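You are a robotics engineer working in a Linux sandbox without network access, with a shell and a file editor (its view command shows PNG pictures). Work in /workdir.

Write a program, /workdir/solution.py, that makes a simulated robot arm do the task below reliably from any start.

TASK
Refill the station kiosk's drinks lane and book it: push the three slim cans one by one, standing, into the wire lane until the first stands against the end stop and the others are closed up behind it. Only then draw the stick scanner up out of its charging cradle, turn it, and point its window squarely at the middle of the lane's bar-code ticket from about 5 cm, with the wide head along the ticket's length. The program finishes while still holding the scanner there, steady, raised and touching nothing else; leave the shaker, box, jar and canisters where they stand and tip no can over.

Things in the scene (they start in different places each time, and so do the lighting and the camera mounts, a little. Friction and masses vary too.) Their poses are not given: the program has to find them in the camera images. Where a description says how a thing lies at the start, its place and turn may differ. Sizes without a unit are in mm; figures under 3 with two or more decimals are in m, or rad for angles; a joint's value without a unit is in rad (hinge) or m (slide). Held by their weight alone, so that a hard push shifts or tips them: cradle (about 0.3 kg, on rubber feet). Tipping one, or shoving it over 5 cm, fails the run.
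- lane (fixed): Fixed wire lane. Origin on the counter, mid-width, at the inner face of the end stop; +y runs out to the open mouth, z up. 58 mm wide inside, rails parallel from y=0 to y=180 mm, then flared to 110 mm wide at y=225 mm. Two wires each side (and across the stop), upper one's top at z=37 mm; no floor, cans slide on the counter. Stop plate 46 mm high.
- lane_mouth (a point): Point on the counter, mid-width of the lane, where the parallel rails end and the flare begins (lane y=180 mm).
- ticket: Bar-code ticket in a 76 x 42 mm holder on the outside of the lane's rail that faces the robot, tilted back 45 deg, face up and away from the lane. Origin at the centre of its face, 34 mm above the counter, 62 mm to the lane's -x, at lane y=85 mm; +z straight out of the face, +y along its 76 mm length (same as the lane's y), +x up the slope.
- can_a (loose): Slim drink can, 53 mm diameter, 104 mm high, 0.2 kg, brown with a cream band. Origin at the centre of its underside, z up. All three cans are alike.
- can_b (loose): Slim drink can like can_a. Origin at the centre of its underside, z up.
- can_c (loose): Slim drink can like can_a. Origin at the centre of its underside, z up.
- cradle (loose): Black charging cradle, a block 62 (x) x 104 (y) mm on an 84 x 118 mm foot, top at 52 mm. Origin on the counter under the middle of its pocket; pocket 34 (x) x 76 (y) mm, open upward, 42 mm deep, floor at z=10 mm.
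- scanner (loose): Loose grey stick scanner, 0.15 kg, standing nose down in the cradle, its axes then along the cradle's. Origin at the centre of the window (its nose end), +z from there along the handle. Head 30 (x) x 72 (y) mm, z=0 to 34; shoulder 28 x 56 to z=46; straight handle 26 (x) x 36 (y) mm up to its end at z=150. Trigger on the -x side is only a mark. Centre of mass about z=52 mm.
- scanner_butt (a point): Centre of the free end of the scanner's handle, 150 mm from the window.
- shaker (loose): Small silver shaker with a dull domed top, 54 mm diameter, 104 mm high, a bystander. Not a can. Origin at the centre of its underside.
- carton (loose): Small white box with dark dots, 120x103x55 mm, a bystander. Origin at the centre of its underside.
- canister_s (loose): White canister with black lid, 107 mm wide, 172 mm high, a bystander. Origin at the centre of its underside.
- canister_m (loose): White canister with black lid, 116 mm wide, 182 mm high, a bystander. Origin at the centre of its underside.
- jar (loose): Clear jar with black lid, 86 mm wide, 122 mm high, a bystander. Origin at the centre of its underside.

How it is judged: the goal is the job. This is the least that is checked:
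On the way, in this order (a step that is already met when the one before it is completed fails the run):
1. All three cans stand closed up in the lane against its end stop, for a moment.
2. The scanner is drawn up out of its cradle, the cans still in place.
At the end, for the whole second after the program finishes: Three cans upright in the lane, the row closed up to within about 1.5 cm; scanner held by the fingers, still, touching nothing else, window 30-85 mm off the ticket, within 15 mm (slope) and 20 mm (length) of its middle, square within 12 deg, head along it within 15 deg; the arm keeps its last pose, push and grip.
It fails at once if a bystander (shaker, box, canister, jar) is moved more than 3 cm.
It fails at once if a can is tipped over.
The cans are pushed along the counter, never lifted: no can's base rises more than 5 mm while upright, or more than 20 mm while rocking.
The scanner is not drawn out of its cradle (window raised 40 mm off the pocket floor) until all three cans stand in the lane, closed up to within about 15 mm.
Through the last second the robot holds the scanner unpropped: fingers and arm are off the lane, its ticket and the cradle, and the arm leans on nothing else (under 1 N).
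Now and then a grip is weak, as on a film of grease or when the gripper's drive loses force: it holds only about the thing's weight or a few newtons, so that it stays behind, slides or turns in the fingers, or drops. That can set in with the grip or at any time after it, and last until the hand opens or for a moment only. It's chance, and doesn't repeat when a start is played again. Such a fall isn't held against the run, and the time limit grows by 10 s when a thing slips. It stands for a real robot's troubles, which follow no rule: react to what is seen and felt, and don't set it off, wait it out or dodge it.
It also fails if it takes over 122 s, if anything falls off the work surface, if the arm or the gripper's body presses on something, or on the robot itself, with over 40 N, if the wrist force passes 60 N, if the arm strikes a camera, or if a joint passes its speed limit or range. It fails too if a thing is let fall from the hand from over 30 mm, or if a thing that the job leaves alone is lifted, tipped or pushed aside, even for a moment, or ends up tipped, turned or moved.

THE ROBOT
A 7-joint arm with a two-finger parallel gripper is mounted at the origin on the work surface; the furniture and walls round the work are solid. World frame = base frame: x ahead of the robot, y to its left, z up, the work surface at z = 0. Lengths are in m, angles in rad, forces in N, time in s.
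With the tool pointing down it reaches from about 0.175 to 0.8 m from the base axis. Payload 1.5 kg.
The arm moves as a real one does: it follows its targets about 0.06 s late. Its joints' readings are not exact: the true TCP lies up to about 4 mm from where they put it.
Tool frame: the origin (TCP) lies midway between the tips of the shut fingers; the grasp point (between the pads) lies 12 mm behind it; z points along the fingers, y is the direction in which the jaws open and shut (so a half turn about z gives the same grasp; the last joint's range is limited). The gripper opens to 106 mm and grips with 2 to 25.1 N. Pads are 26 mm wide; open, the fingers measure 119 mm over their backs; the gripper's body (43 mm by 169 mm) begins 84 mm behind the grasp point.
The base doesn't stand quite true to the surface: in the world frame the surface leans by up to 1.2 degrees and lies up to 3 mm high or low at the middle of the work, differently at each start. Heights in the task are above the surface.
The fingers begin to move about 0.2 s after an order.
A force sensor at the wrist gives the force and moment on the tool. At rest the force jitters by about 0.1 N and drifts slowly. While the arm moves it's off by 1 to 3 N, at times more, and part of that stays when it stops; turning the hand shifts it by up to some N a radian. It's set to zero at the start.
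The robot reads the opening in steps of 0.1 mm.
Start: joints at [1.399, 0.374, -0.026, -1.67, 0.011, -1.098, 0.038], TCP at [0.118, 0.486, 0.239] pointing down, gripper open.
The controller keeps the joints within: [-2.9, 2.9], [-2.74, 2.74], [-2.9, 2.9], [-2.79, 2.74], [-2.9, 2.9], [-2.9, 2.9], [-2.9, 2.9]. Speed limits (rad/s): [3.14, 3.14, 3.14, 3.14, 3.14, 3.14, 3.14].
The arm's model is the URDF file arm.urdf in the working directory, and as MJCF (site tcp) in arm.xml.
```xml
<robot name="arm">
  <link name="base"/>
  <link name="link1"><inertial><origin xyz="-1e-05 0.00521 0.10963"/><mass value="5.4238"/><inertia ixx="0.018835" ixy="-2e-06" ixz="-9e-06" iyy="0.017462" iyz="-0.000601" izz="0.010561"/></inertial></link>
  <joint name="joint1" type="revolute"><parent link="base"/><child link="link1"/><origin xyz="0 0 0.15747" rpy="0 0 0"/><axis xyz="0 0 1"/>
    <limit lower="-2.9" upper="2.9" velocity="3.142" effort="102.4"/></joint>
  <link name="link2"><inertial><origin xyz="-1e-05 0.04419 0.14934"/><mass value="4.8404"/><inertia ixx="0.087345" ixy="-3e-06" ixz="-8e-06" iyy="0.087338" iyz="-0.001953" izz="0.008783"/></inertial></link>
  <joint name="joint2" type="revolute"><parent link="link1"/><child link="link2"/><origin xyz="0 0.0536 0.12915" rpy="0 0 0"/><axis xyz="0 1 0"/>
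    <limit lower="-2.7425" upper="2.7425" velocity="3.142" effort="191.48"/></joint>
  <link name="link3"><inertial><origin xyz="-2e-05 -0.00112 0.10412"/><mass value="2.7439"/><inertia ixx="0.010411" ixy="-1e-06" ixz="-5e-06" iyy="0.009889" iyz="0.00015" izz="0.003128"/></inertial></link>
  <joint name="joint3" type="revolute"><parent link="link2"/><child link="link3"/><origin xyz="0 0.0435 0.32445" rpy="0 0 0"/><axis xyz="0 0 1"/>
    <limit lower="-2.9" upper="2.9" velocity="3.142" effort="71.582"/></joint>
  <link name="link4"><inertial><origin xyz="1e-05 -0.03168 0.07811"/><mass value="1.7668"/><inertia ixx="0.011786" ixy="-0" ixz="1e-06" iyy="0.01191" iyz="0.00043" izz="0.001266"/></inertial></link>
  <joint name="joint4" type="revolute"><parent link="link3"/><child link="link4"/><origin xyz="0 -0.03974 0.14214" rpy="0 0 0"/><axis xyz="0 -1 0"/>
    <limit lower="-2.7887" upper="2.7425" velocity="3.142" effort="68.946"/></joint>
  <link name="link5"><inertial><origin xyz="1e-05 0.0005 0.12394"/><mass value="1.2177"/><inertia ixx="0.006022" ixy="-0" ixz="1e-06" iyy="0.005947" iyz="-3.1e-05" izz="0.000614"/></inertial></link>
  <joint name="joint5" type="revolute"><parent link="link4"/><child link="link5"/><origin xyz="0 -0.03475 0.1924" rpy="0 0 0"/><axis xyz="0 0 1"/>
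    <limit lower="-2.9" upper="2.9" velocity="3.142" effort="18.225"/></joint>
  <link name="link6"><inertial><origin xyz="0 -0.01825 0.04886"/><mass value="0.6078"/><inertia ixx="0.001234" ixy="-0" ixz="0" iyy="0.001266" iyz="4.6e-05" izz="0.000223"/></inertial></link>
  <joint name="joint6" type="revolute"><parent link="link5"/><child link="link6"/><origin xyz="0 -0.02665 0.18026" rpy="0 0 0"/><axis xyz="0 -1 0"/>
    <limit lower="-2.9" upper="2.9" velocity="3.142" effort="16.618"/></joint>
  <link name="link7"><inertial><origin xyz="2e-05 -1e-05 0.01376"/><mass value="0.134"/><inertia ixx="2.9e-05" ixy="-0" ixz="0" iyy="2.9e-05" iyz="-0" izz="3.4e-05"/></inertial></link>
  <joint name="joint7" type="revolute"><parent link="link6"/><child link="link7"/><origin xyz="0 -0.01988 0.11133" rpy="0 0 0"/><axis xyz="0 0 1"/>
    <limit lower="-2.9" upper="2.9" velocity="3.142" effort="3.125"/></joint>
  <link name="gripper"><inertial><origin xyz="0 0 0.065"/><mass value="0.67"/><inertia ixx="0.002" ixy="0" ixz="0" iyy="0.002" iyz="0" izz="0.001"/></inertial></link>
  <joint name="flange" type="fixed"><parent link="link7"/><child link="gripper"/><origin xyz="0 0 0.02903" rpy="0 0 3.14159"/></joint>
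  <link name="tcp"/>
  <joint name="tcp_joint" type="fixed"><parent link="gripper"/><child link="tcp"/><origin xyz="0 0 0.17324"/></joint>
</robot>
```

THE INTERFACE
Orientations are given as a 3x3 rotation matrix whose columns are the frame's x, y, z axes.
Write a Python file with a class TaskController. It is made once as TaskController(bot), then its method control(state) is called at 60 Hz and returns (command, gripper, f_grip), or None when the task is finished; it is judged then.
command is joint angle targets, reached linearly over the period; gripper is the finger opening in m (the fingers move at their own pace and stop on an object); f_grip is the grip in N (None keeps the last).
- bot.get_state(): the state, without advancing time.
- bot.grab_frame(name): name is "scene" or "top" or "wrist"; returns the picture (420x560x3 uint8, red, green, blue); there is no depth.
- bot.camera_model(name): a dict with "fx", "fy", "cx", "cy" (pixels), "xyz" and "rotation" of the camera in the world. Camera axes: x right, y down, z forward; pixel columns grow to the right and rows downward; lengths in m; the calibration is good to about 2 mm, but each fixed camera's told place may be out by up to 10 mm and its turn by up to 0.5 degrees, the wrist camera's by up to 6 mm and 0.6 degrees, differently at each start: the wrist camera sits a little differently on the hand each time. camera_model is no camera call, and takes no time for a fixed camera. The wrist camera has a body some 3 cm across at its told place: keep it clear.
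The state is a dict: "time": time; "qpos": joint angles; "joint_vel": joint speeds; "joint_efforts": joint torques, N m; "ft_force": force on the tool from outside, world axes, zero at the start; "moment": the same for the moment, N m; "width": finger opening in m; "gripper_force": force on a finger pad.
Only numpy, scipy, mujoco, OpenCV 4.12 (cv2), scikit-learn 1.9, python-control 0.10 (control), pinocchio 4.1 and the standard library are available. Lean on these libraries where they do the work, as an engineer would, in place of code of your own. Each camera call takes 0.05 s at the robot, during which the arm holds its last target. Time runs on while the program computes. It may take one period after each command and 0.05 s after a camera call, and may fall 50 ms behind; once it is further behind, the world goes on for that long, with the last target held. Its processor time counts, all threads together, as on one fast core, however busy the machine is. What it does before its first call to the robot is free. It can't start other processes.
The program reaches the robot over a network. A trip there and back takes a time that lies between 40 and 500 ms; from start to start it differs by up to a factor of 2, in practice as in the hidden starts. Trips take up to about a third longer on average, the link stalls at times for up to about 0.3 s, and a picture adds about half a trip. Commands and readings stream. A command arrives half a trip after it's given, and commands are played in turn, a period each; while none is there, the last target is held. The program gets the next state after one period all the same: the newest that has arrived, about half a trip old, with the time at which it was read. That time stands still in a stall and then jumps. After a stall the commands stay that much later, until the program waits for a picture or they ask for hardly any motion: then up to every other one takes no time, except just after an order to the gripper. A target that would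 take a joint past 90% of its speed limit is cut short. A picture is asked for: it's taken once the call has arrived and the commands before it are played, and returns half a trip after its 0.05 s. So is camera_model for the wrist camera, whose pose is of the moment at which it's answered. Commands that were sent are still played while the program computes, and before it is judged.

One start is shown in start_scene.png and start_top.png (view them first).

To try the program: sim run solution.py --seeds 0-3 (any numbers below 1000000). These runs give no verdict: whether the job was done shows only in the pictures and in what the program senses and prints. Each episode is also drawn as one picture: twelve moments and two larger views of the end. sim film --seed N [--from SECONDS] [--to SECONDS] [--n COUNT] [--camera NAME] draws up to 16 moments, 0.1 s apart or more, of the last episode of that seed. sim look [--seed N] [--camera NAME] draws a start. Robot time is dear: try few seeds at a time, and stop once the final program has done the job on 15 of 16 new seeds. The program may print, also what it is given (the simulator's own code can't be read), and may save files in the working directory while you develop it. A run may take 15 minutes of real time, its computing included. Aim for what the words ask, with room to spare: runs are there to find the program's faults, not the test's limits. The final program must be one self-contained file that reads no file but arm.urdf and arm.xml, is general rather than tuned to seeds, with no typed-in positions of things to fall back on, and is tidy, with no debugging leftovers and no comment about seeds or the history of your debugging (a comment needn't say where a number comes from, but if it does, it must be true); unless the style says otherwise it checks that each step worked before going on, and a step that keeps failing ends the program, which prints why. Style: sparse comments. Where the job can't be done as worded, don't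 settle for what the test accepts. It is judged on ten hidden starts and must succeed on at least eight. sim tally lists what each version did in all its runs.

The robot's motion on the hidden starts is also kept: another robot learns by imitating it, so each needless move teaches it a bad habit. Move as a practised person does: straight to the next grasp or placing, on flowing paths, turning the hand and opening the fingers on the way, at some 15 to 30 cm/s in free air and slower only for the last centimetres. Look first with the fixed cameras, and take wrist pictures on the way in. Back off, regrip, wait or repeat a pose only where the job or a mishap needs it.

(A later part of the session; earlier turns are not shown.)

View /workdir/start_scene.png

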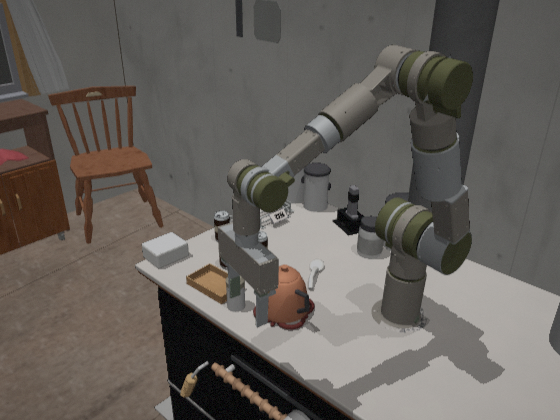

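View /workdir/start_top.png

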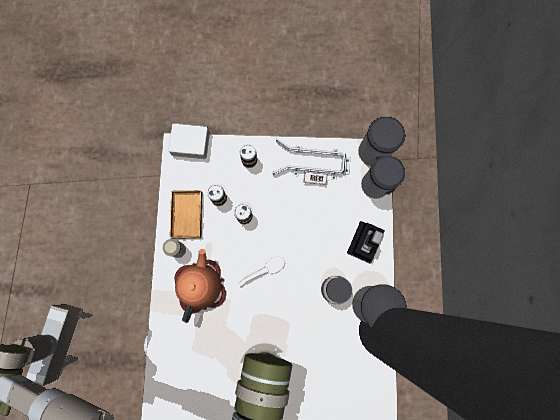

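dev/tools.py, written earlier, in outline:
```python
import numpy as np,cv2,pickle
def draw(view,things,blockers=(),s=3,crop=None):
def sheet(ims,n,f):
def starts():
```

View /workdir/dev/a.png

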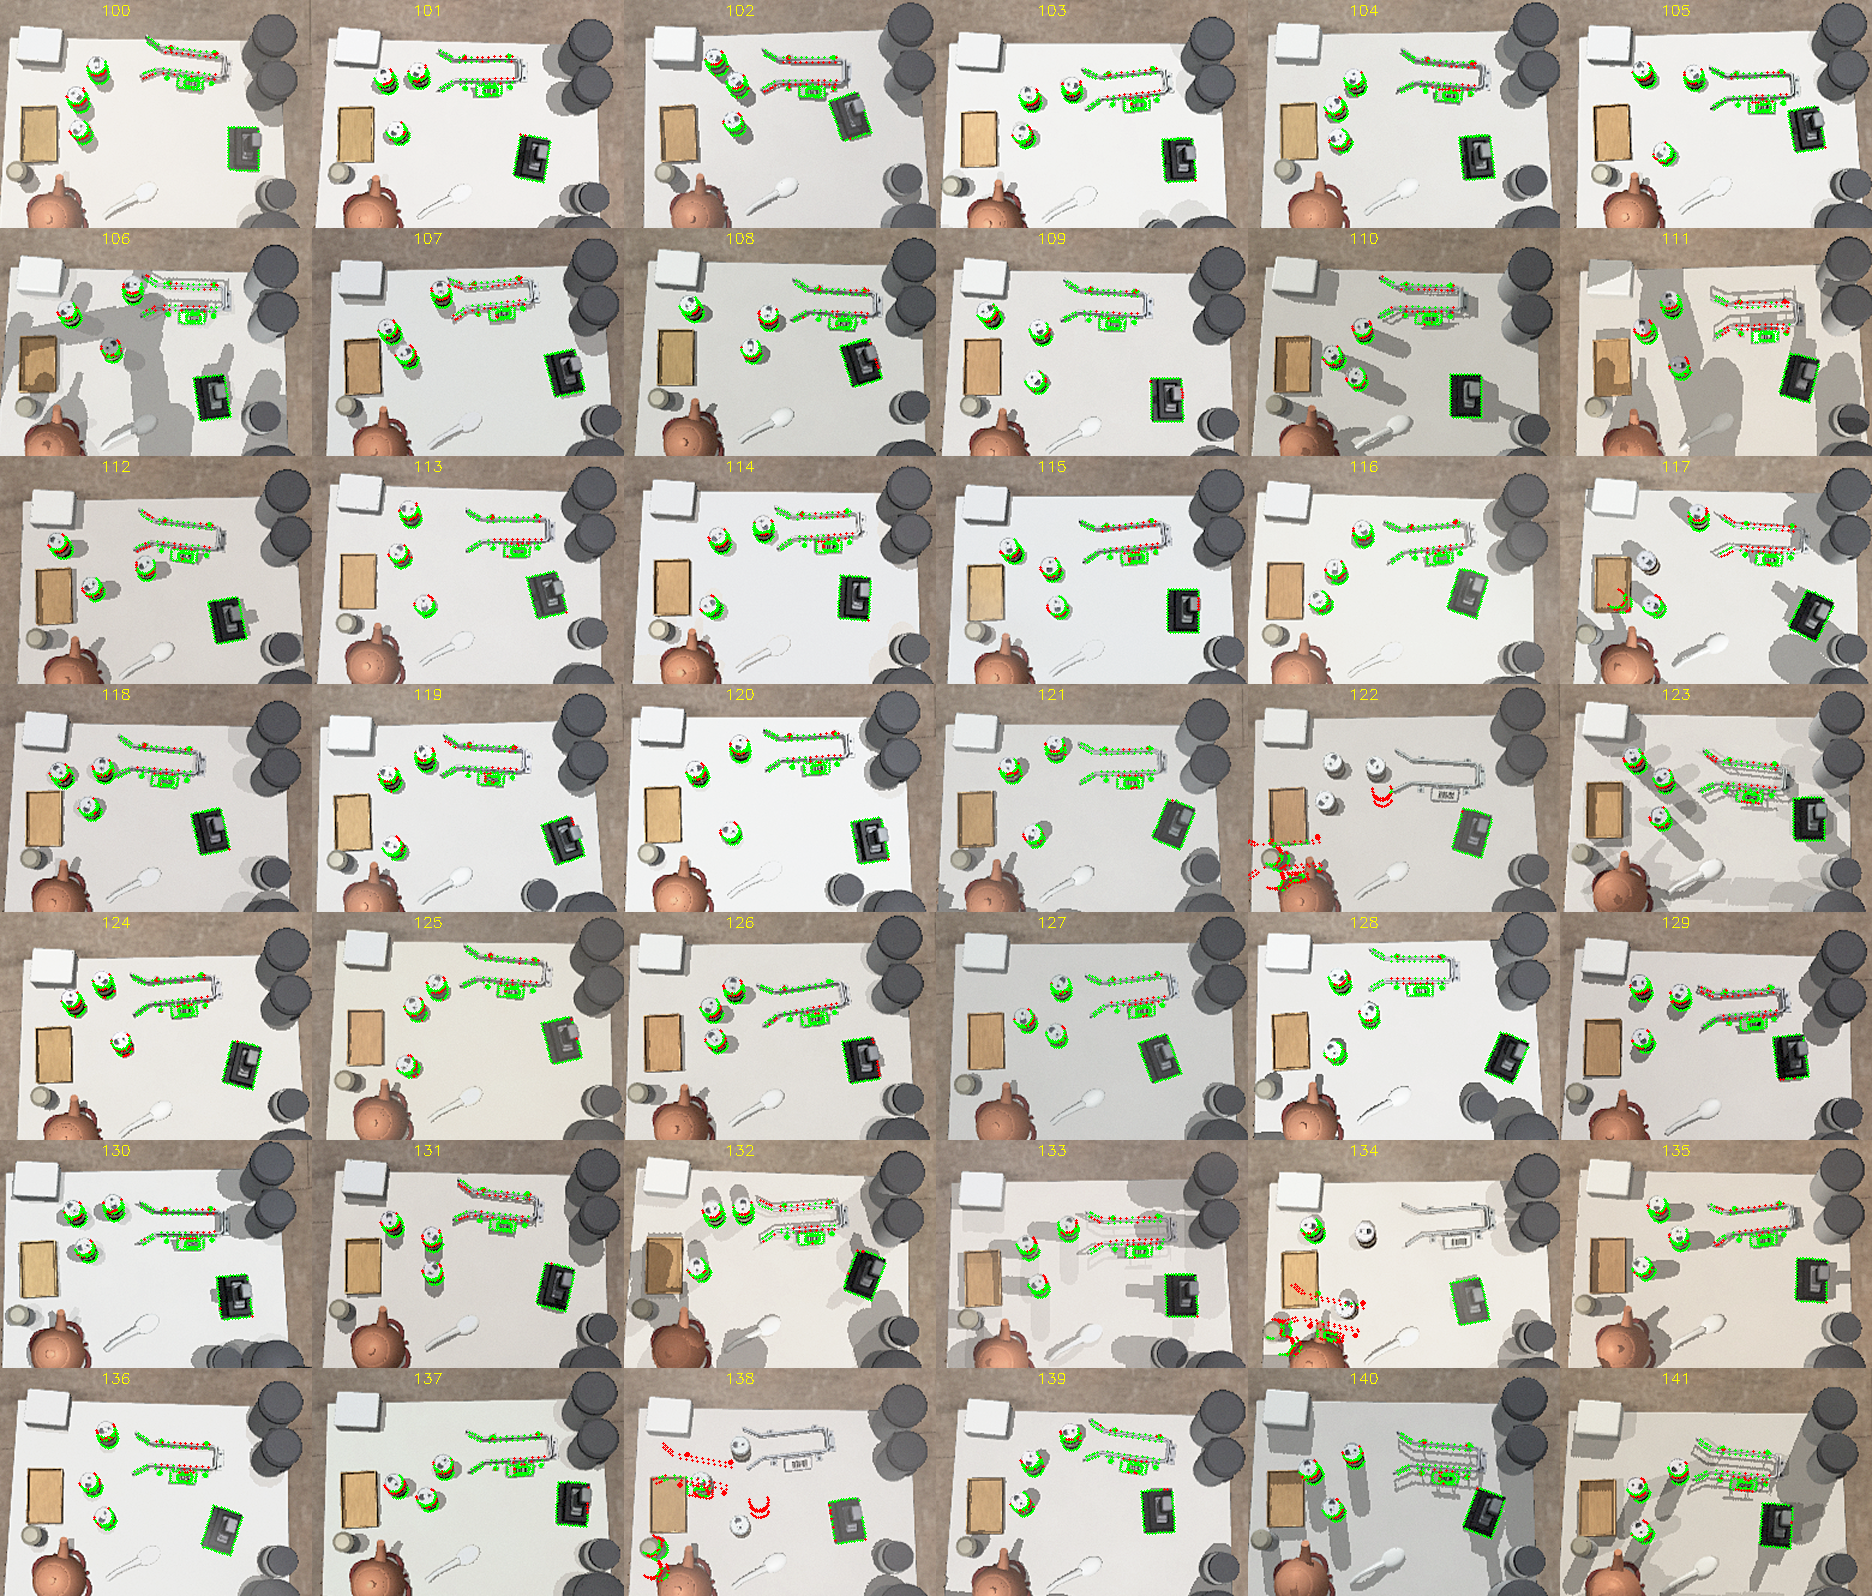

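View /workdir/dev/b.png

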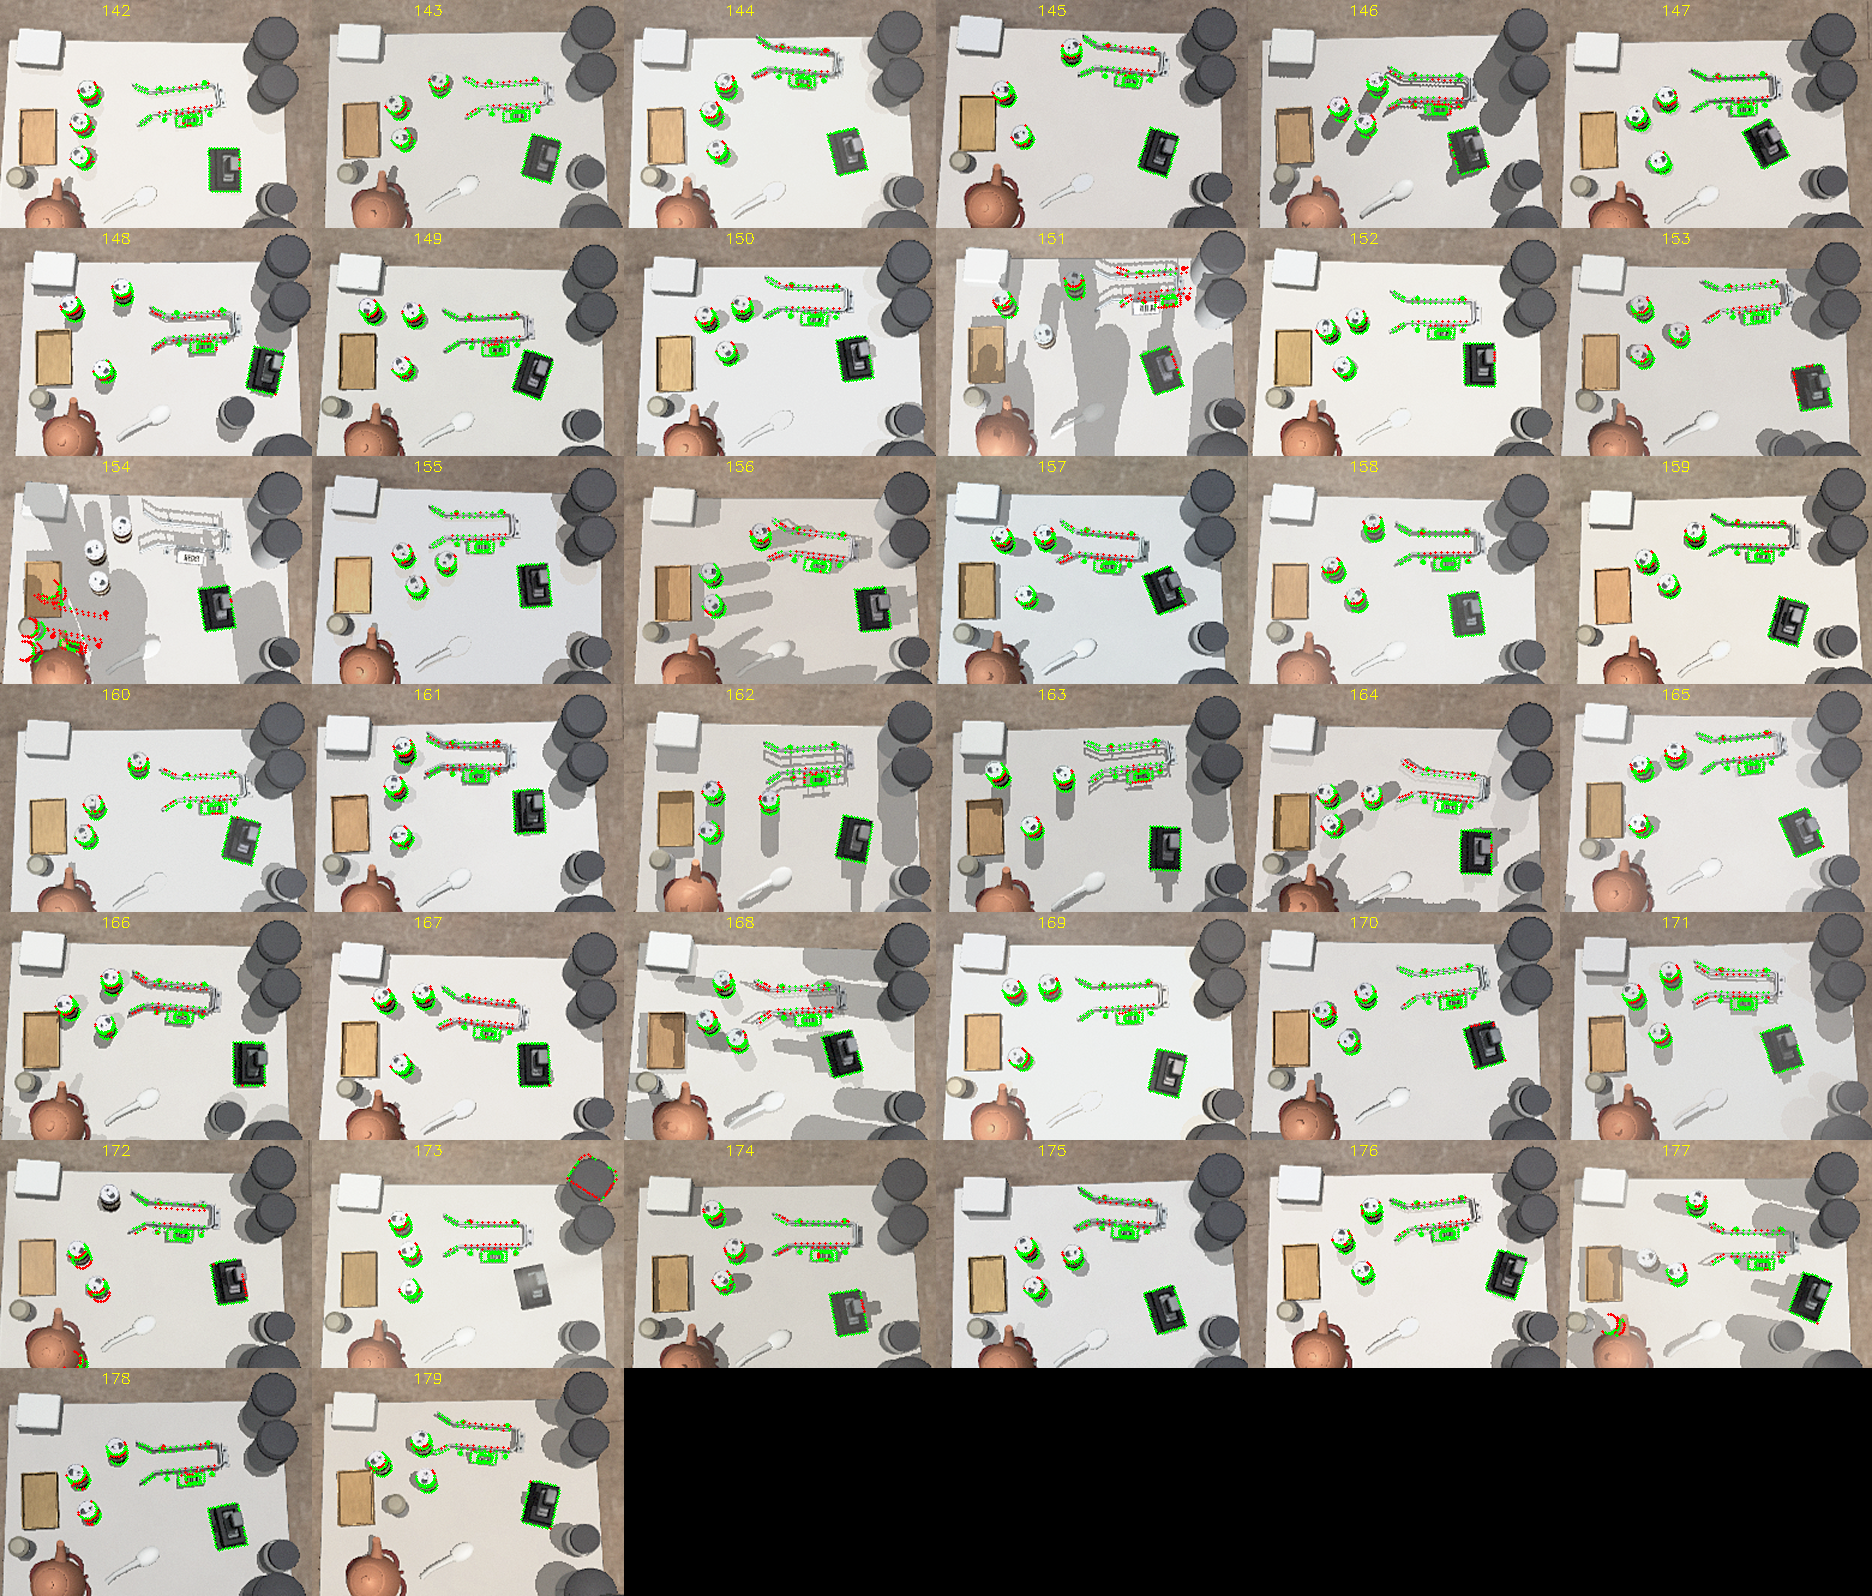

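```bash
cd /workdir; cat > dev/z.py <<'E'
from tools import *
o=[]
for i in (177,117,179,173,151,154,106,169):
    im=cv2.imread(f'dev/looks/{i}.png')[110:310,150:400];o.append(cv2.resize(im,None,fx=2,fy=2,interpolation=cv2.INTER_CUBIC))
    f=cv2.GaussianBlur(im.astype('f'),(0,0),.8)+10;f/=np.median(f.reshape(-1,3),0);L=np.log(f)
    c=np.stack([L[...,0]*0,(L[...,1]-L[...,0])*500,(L[...,2]-L[...,1])*500],-1).clip(0,255).astype('uint8');o.append(cv2.resize(c,None,fx=2,fy=2))
sheet(o,4,'dev/a.png')
# heights of the decor by triangulation
d=pickle.load(open('dev/d/s11.pkl','rb'))
cv2.imwrite('dev/b.png',cv2.resize(d['top'][0][150:350,130:330,::-1],None,fx=5,fy=5,interpolation=cv2.INTER_CUBIC))
E
python dev/z.py
```

View /workdir/dev/a.png

View /workdir/dev/b.png

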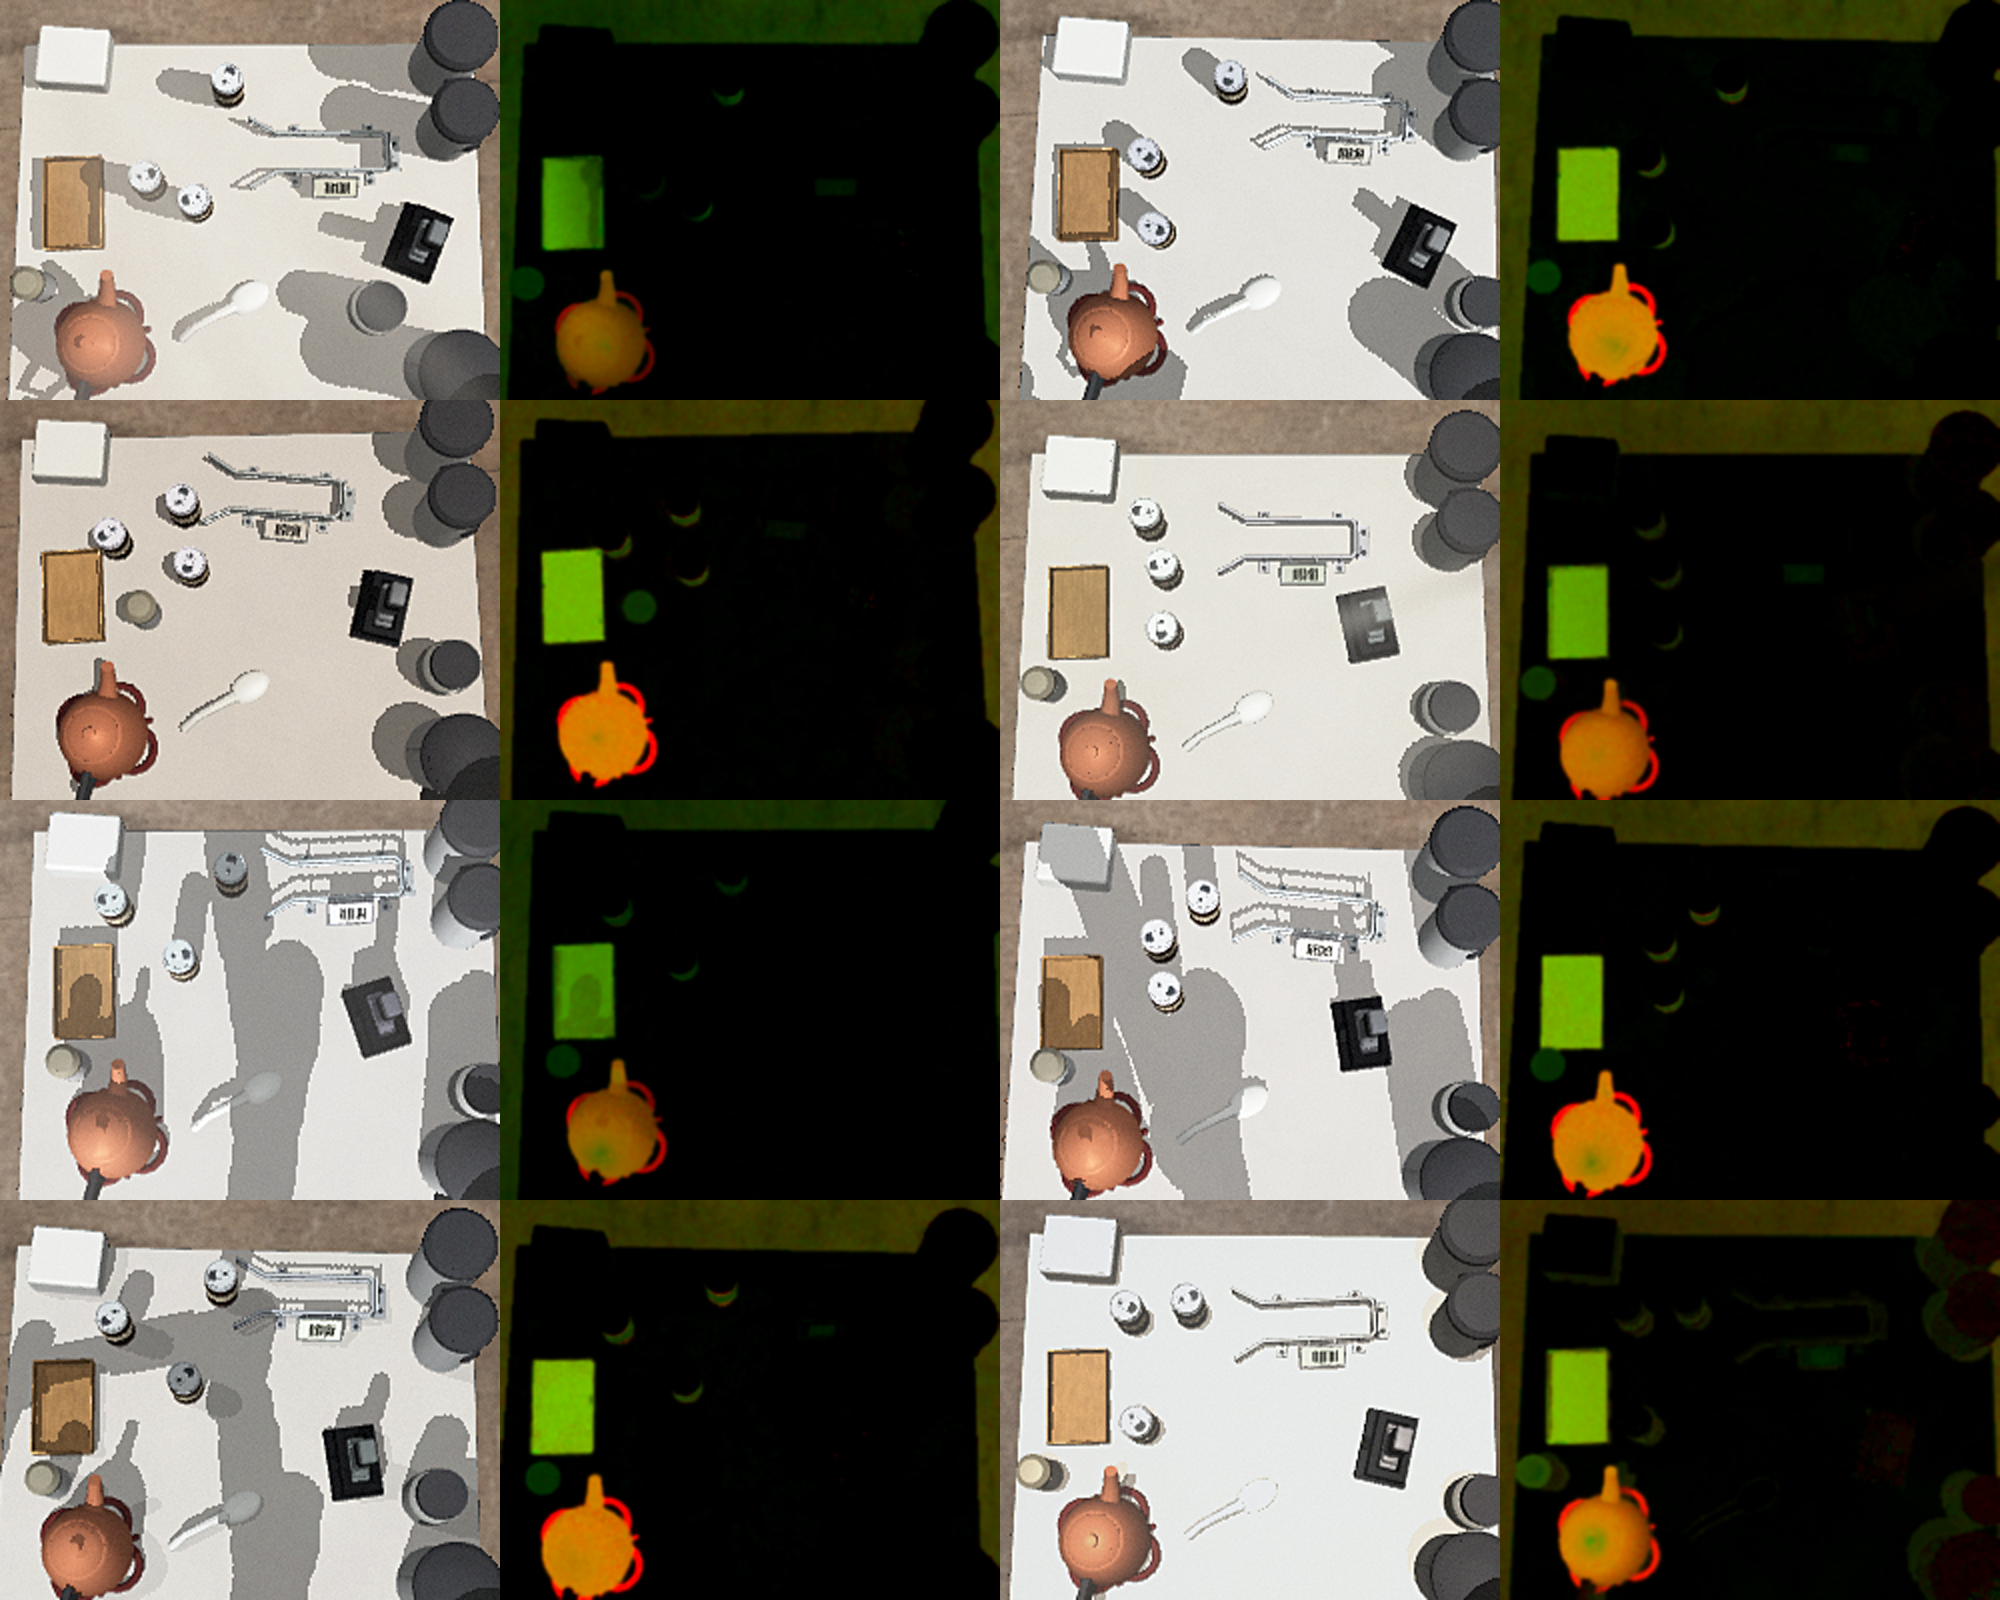

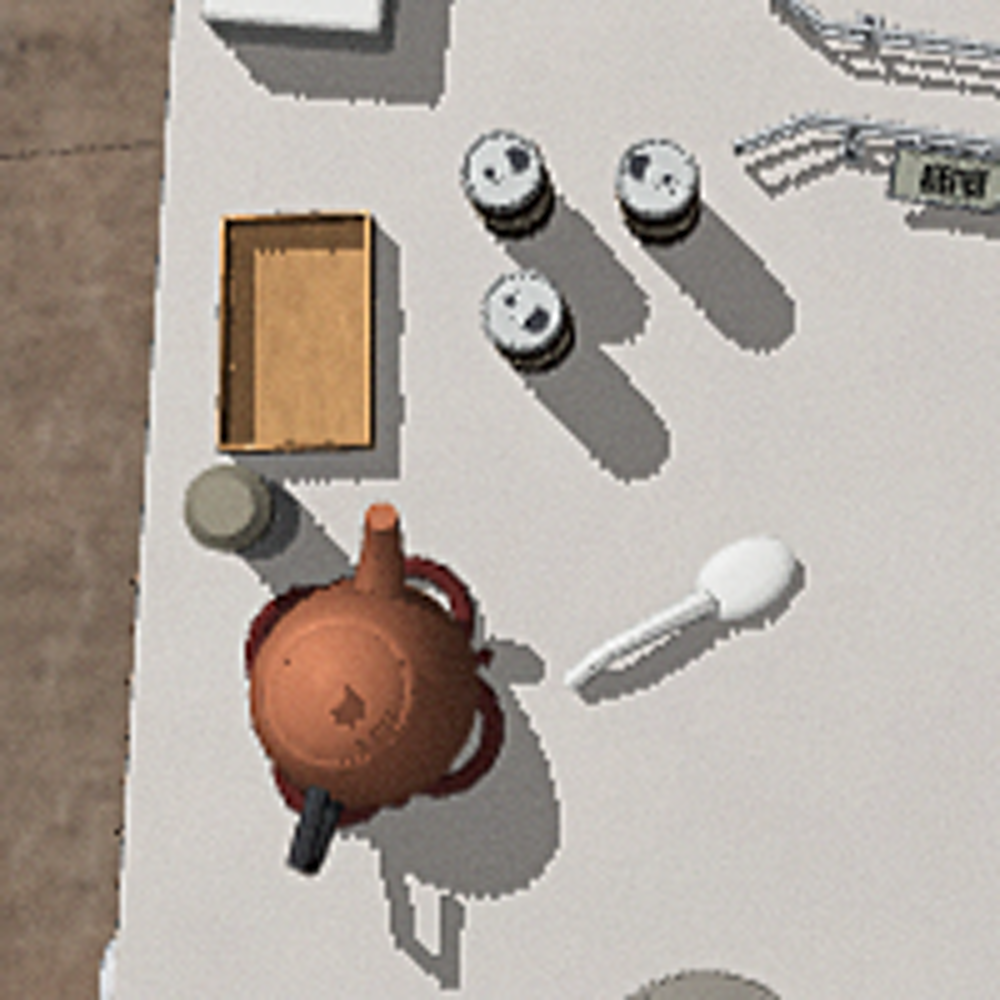

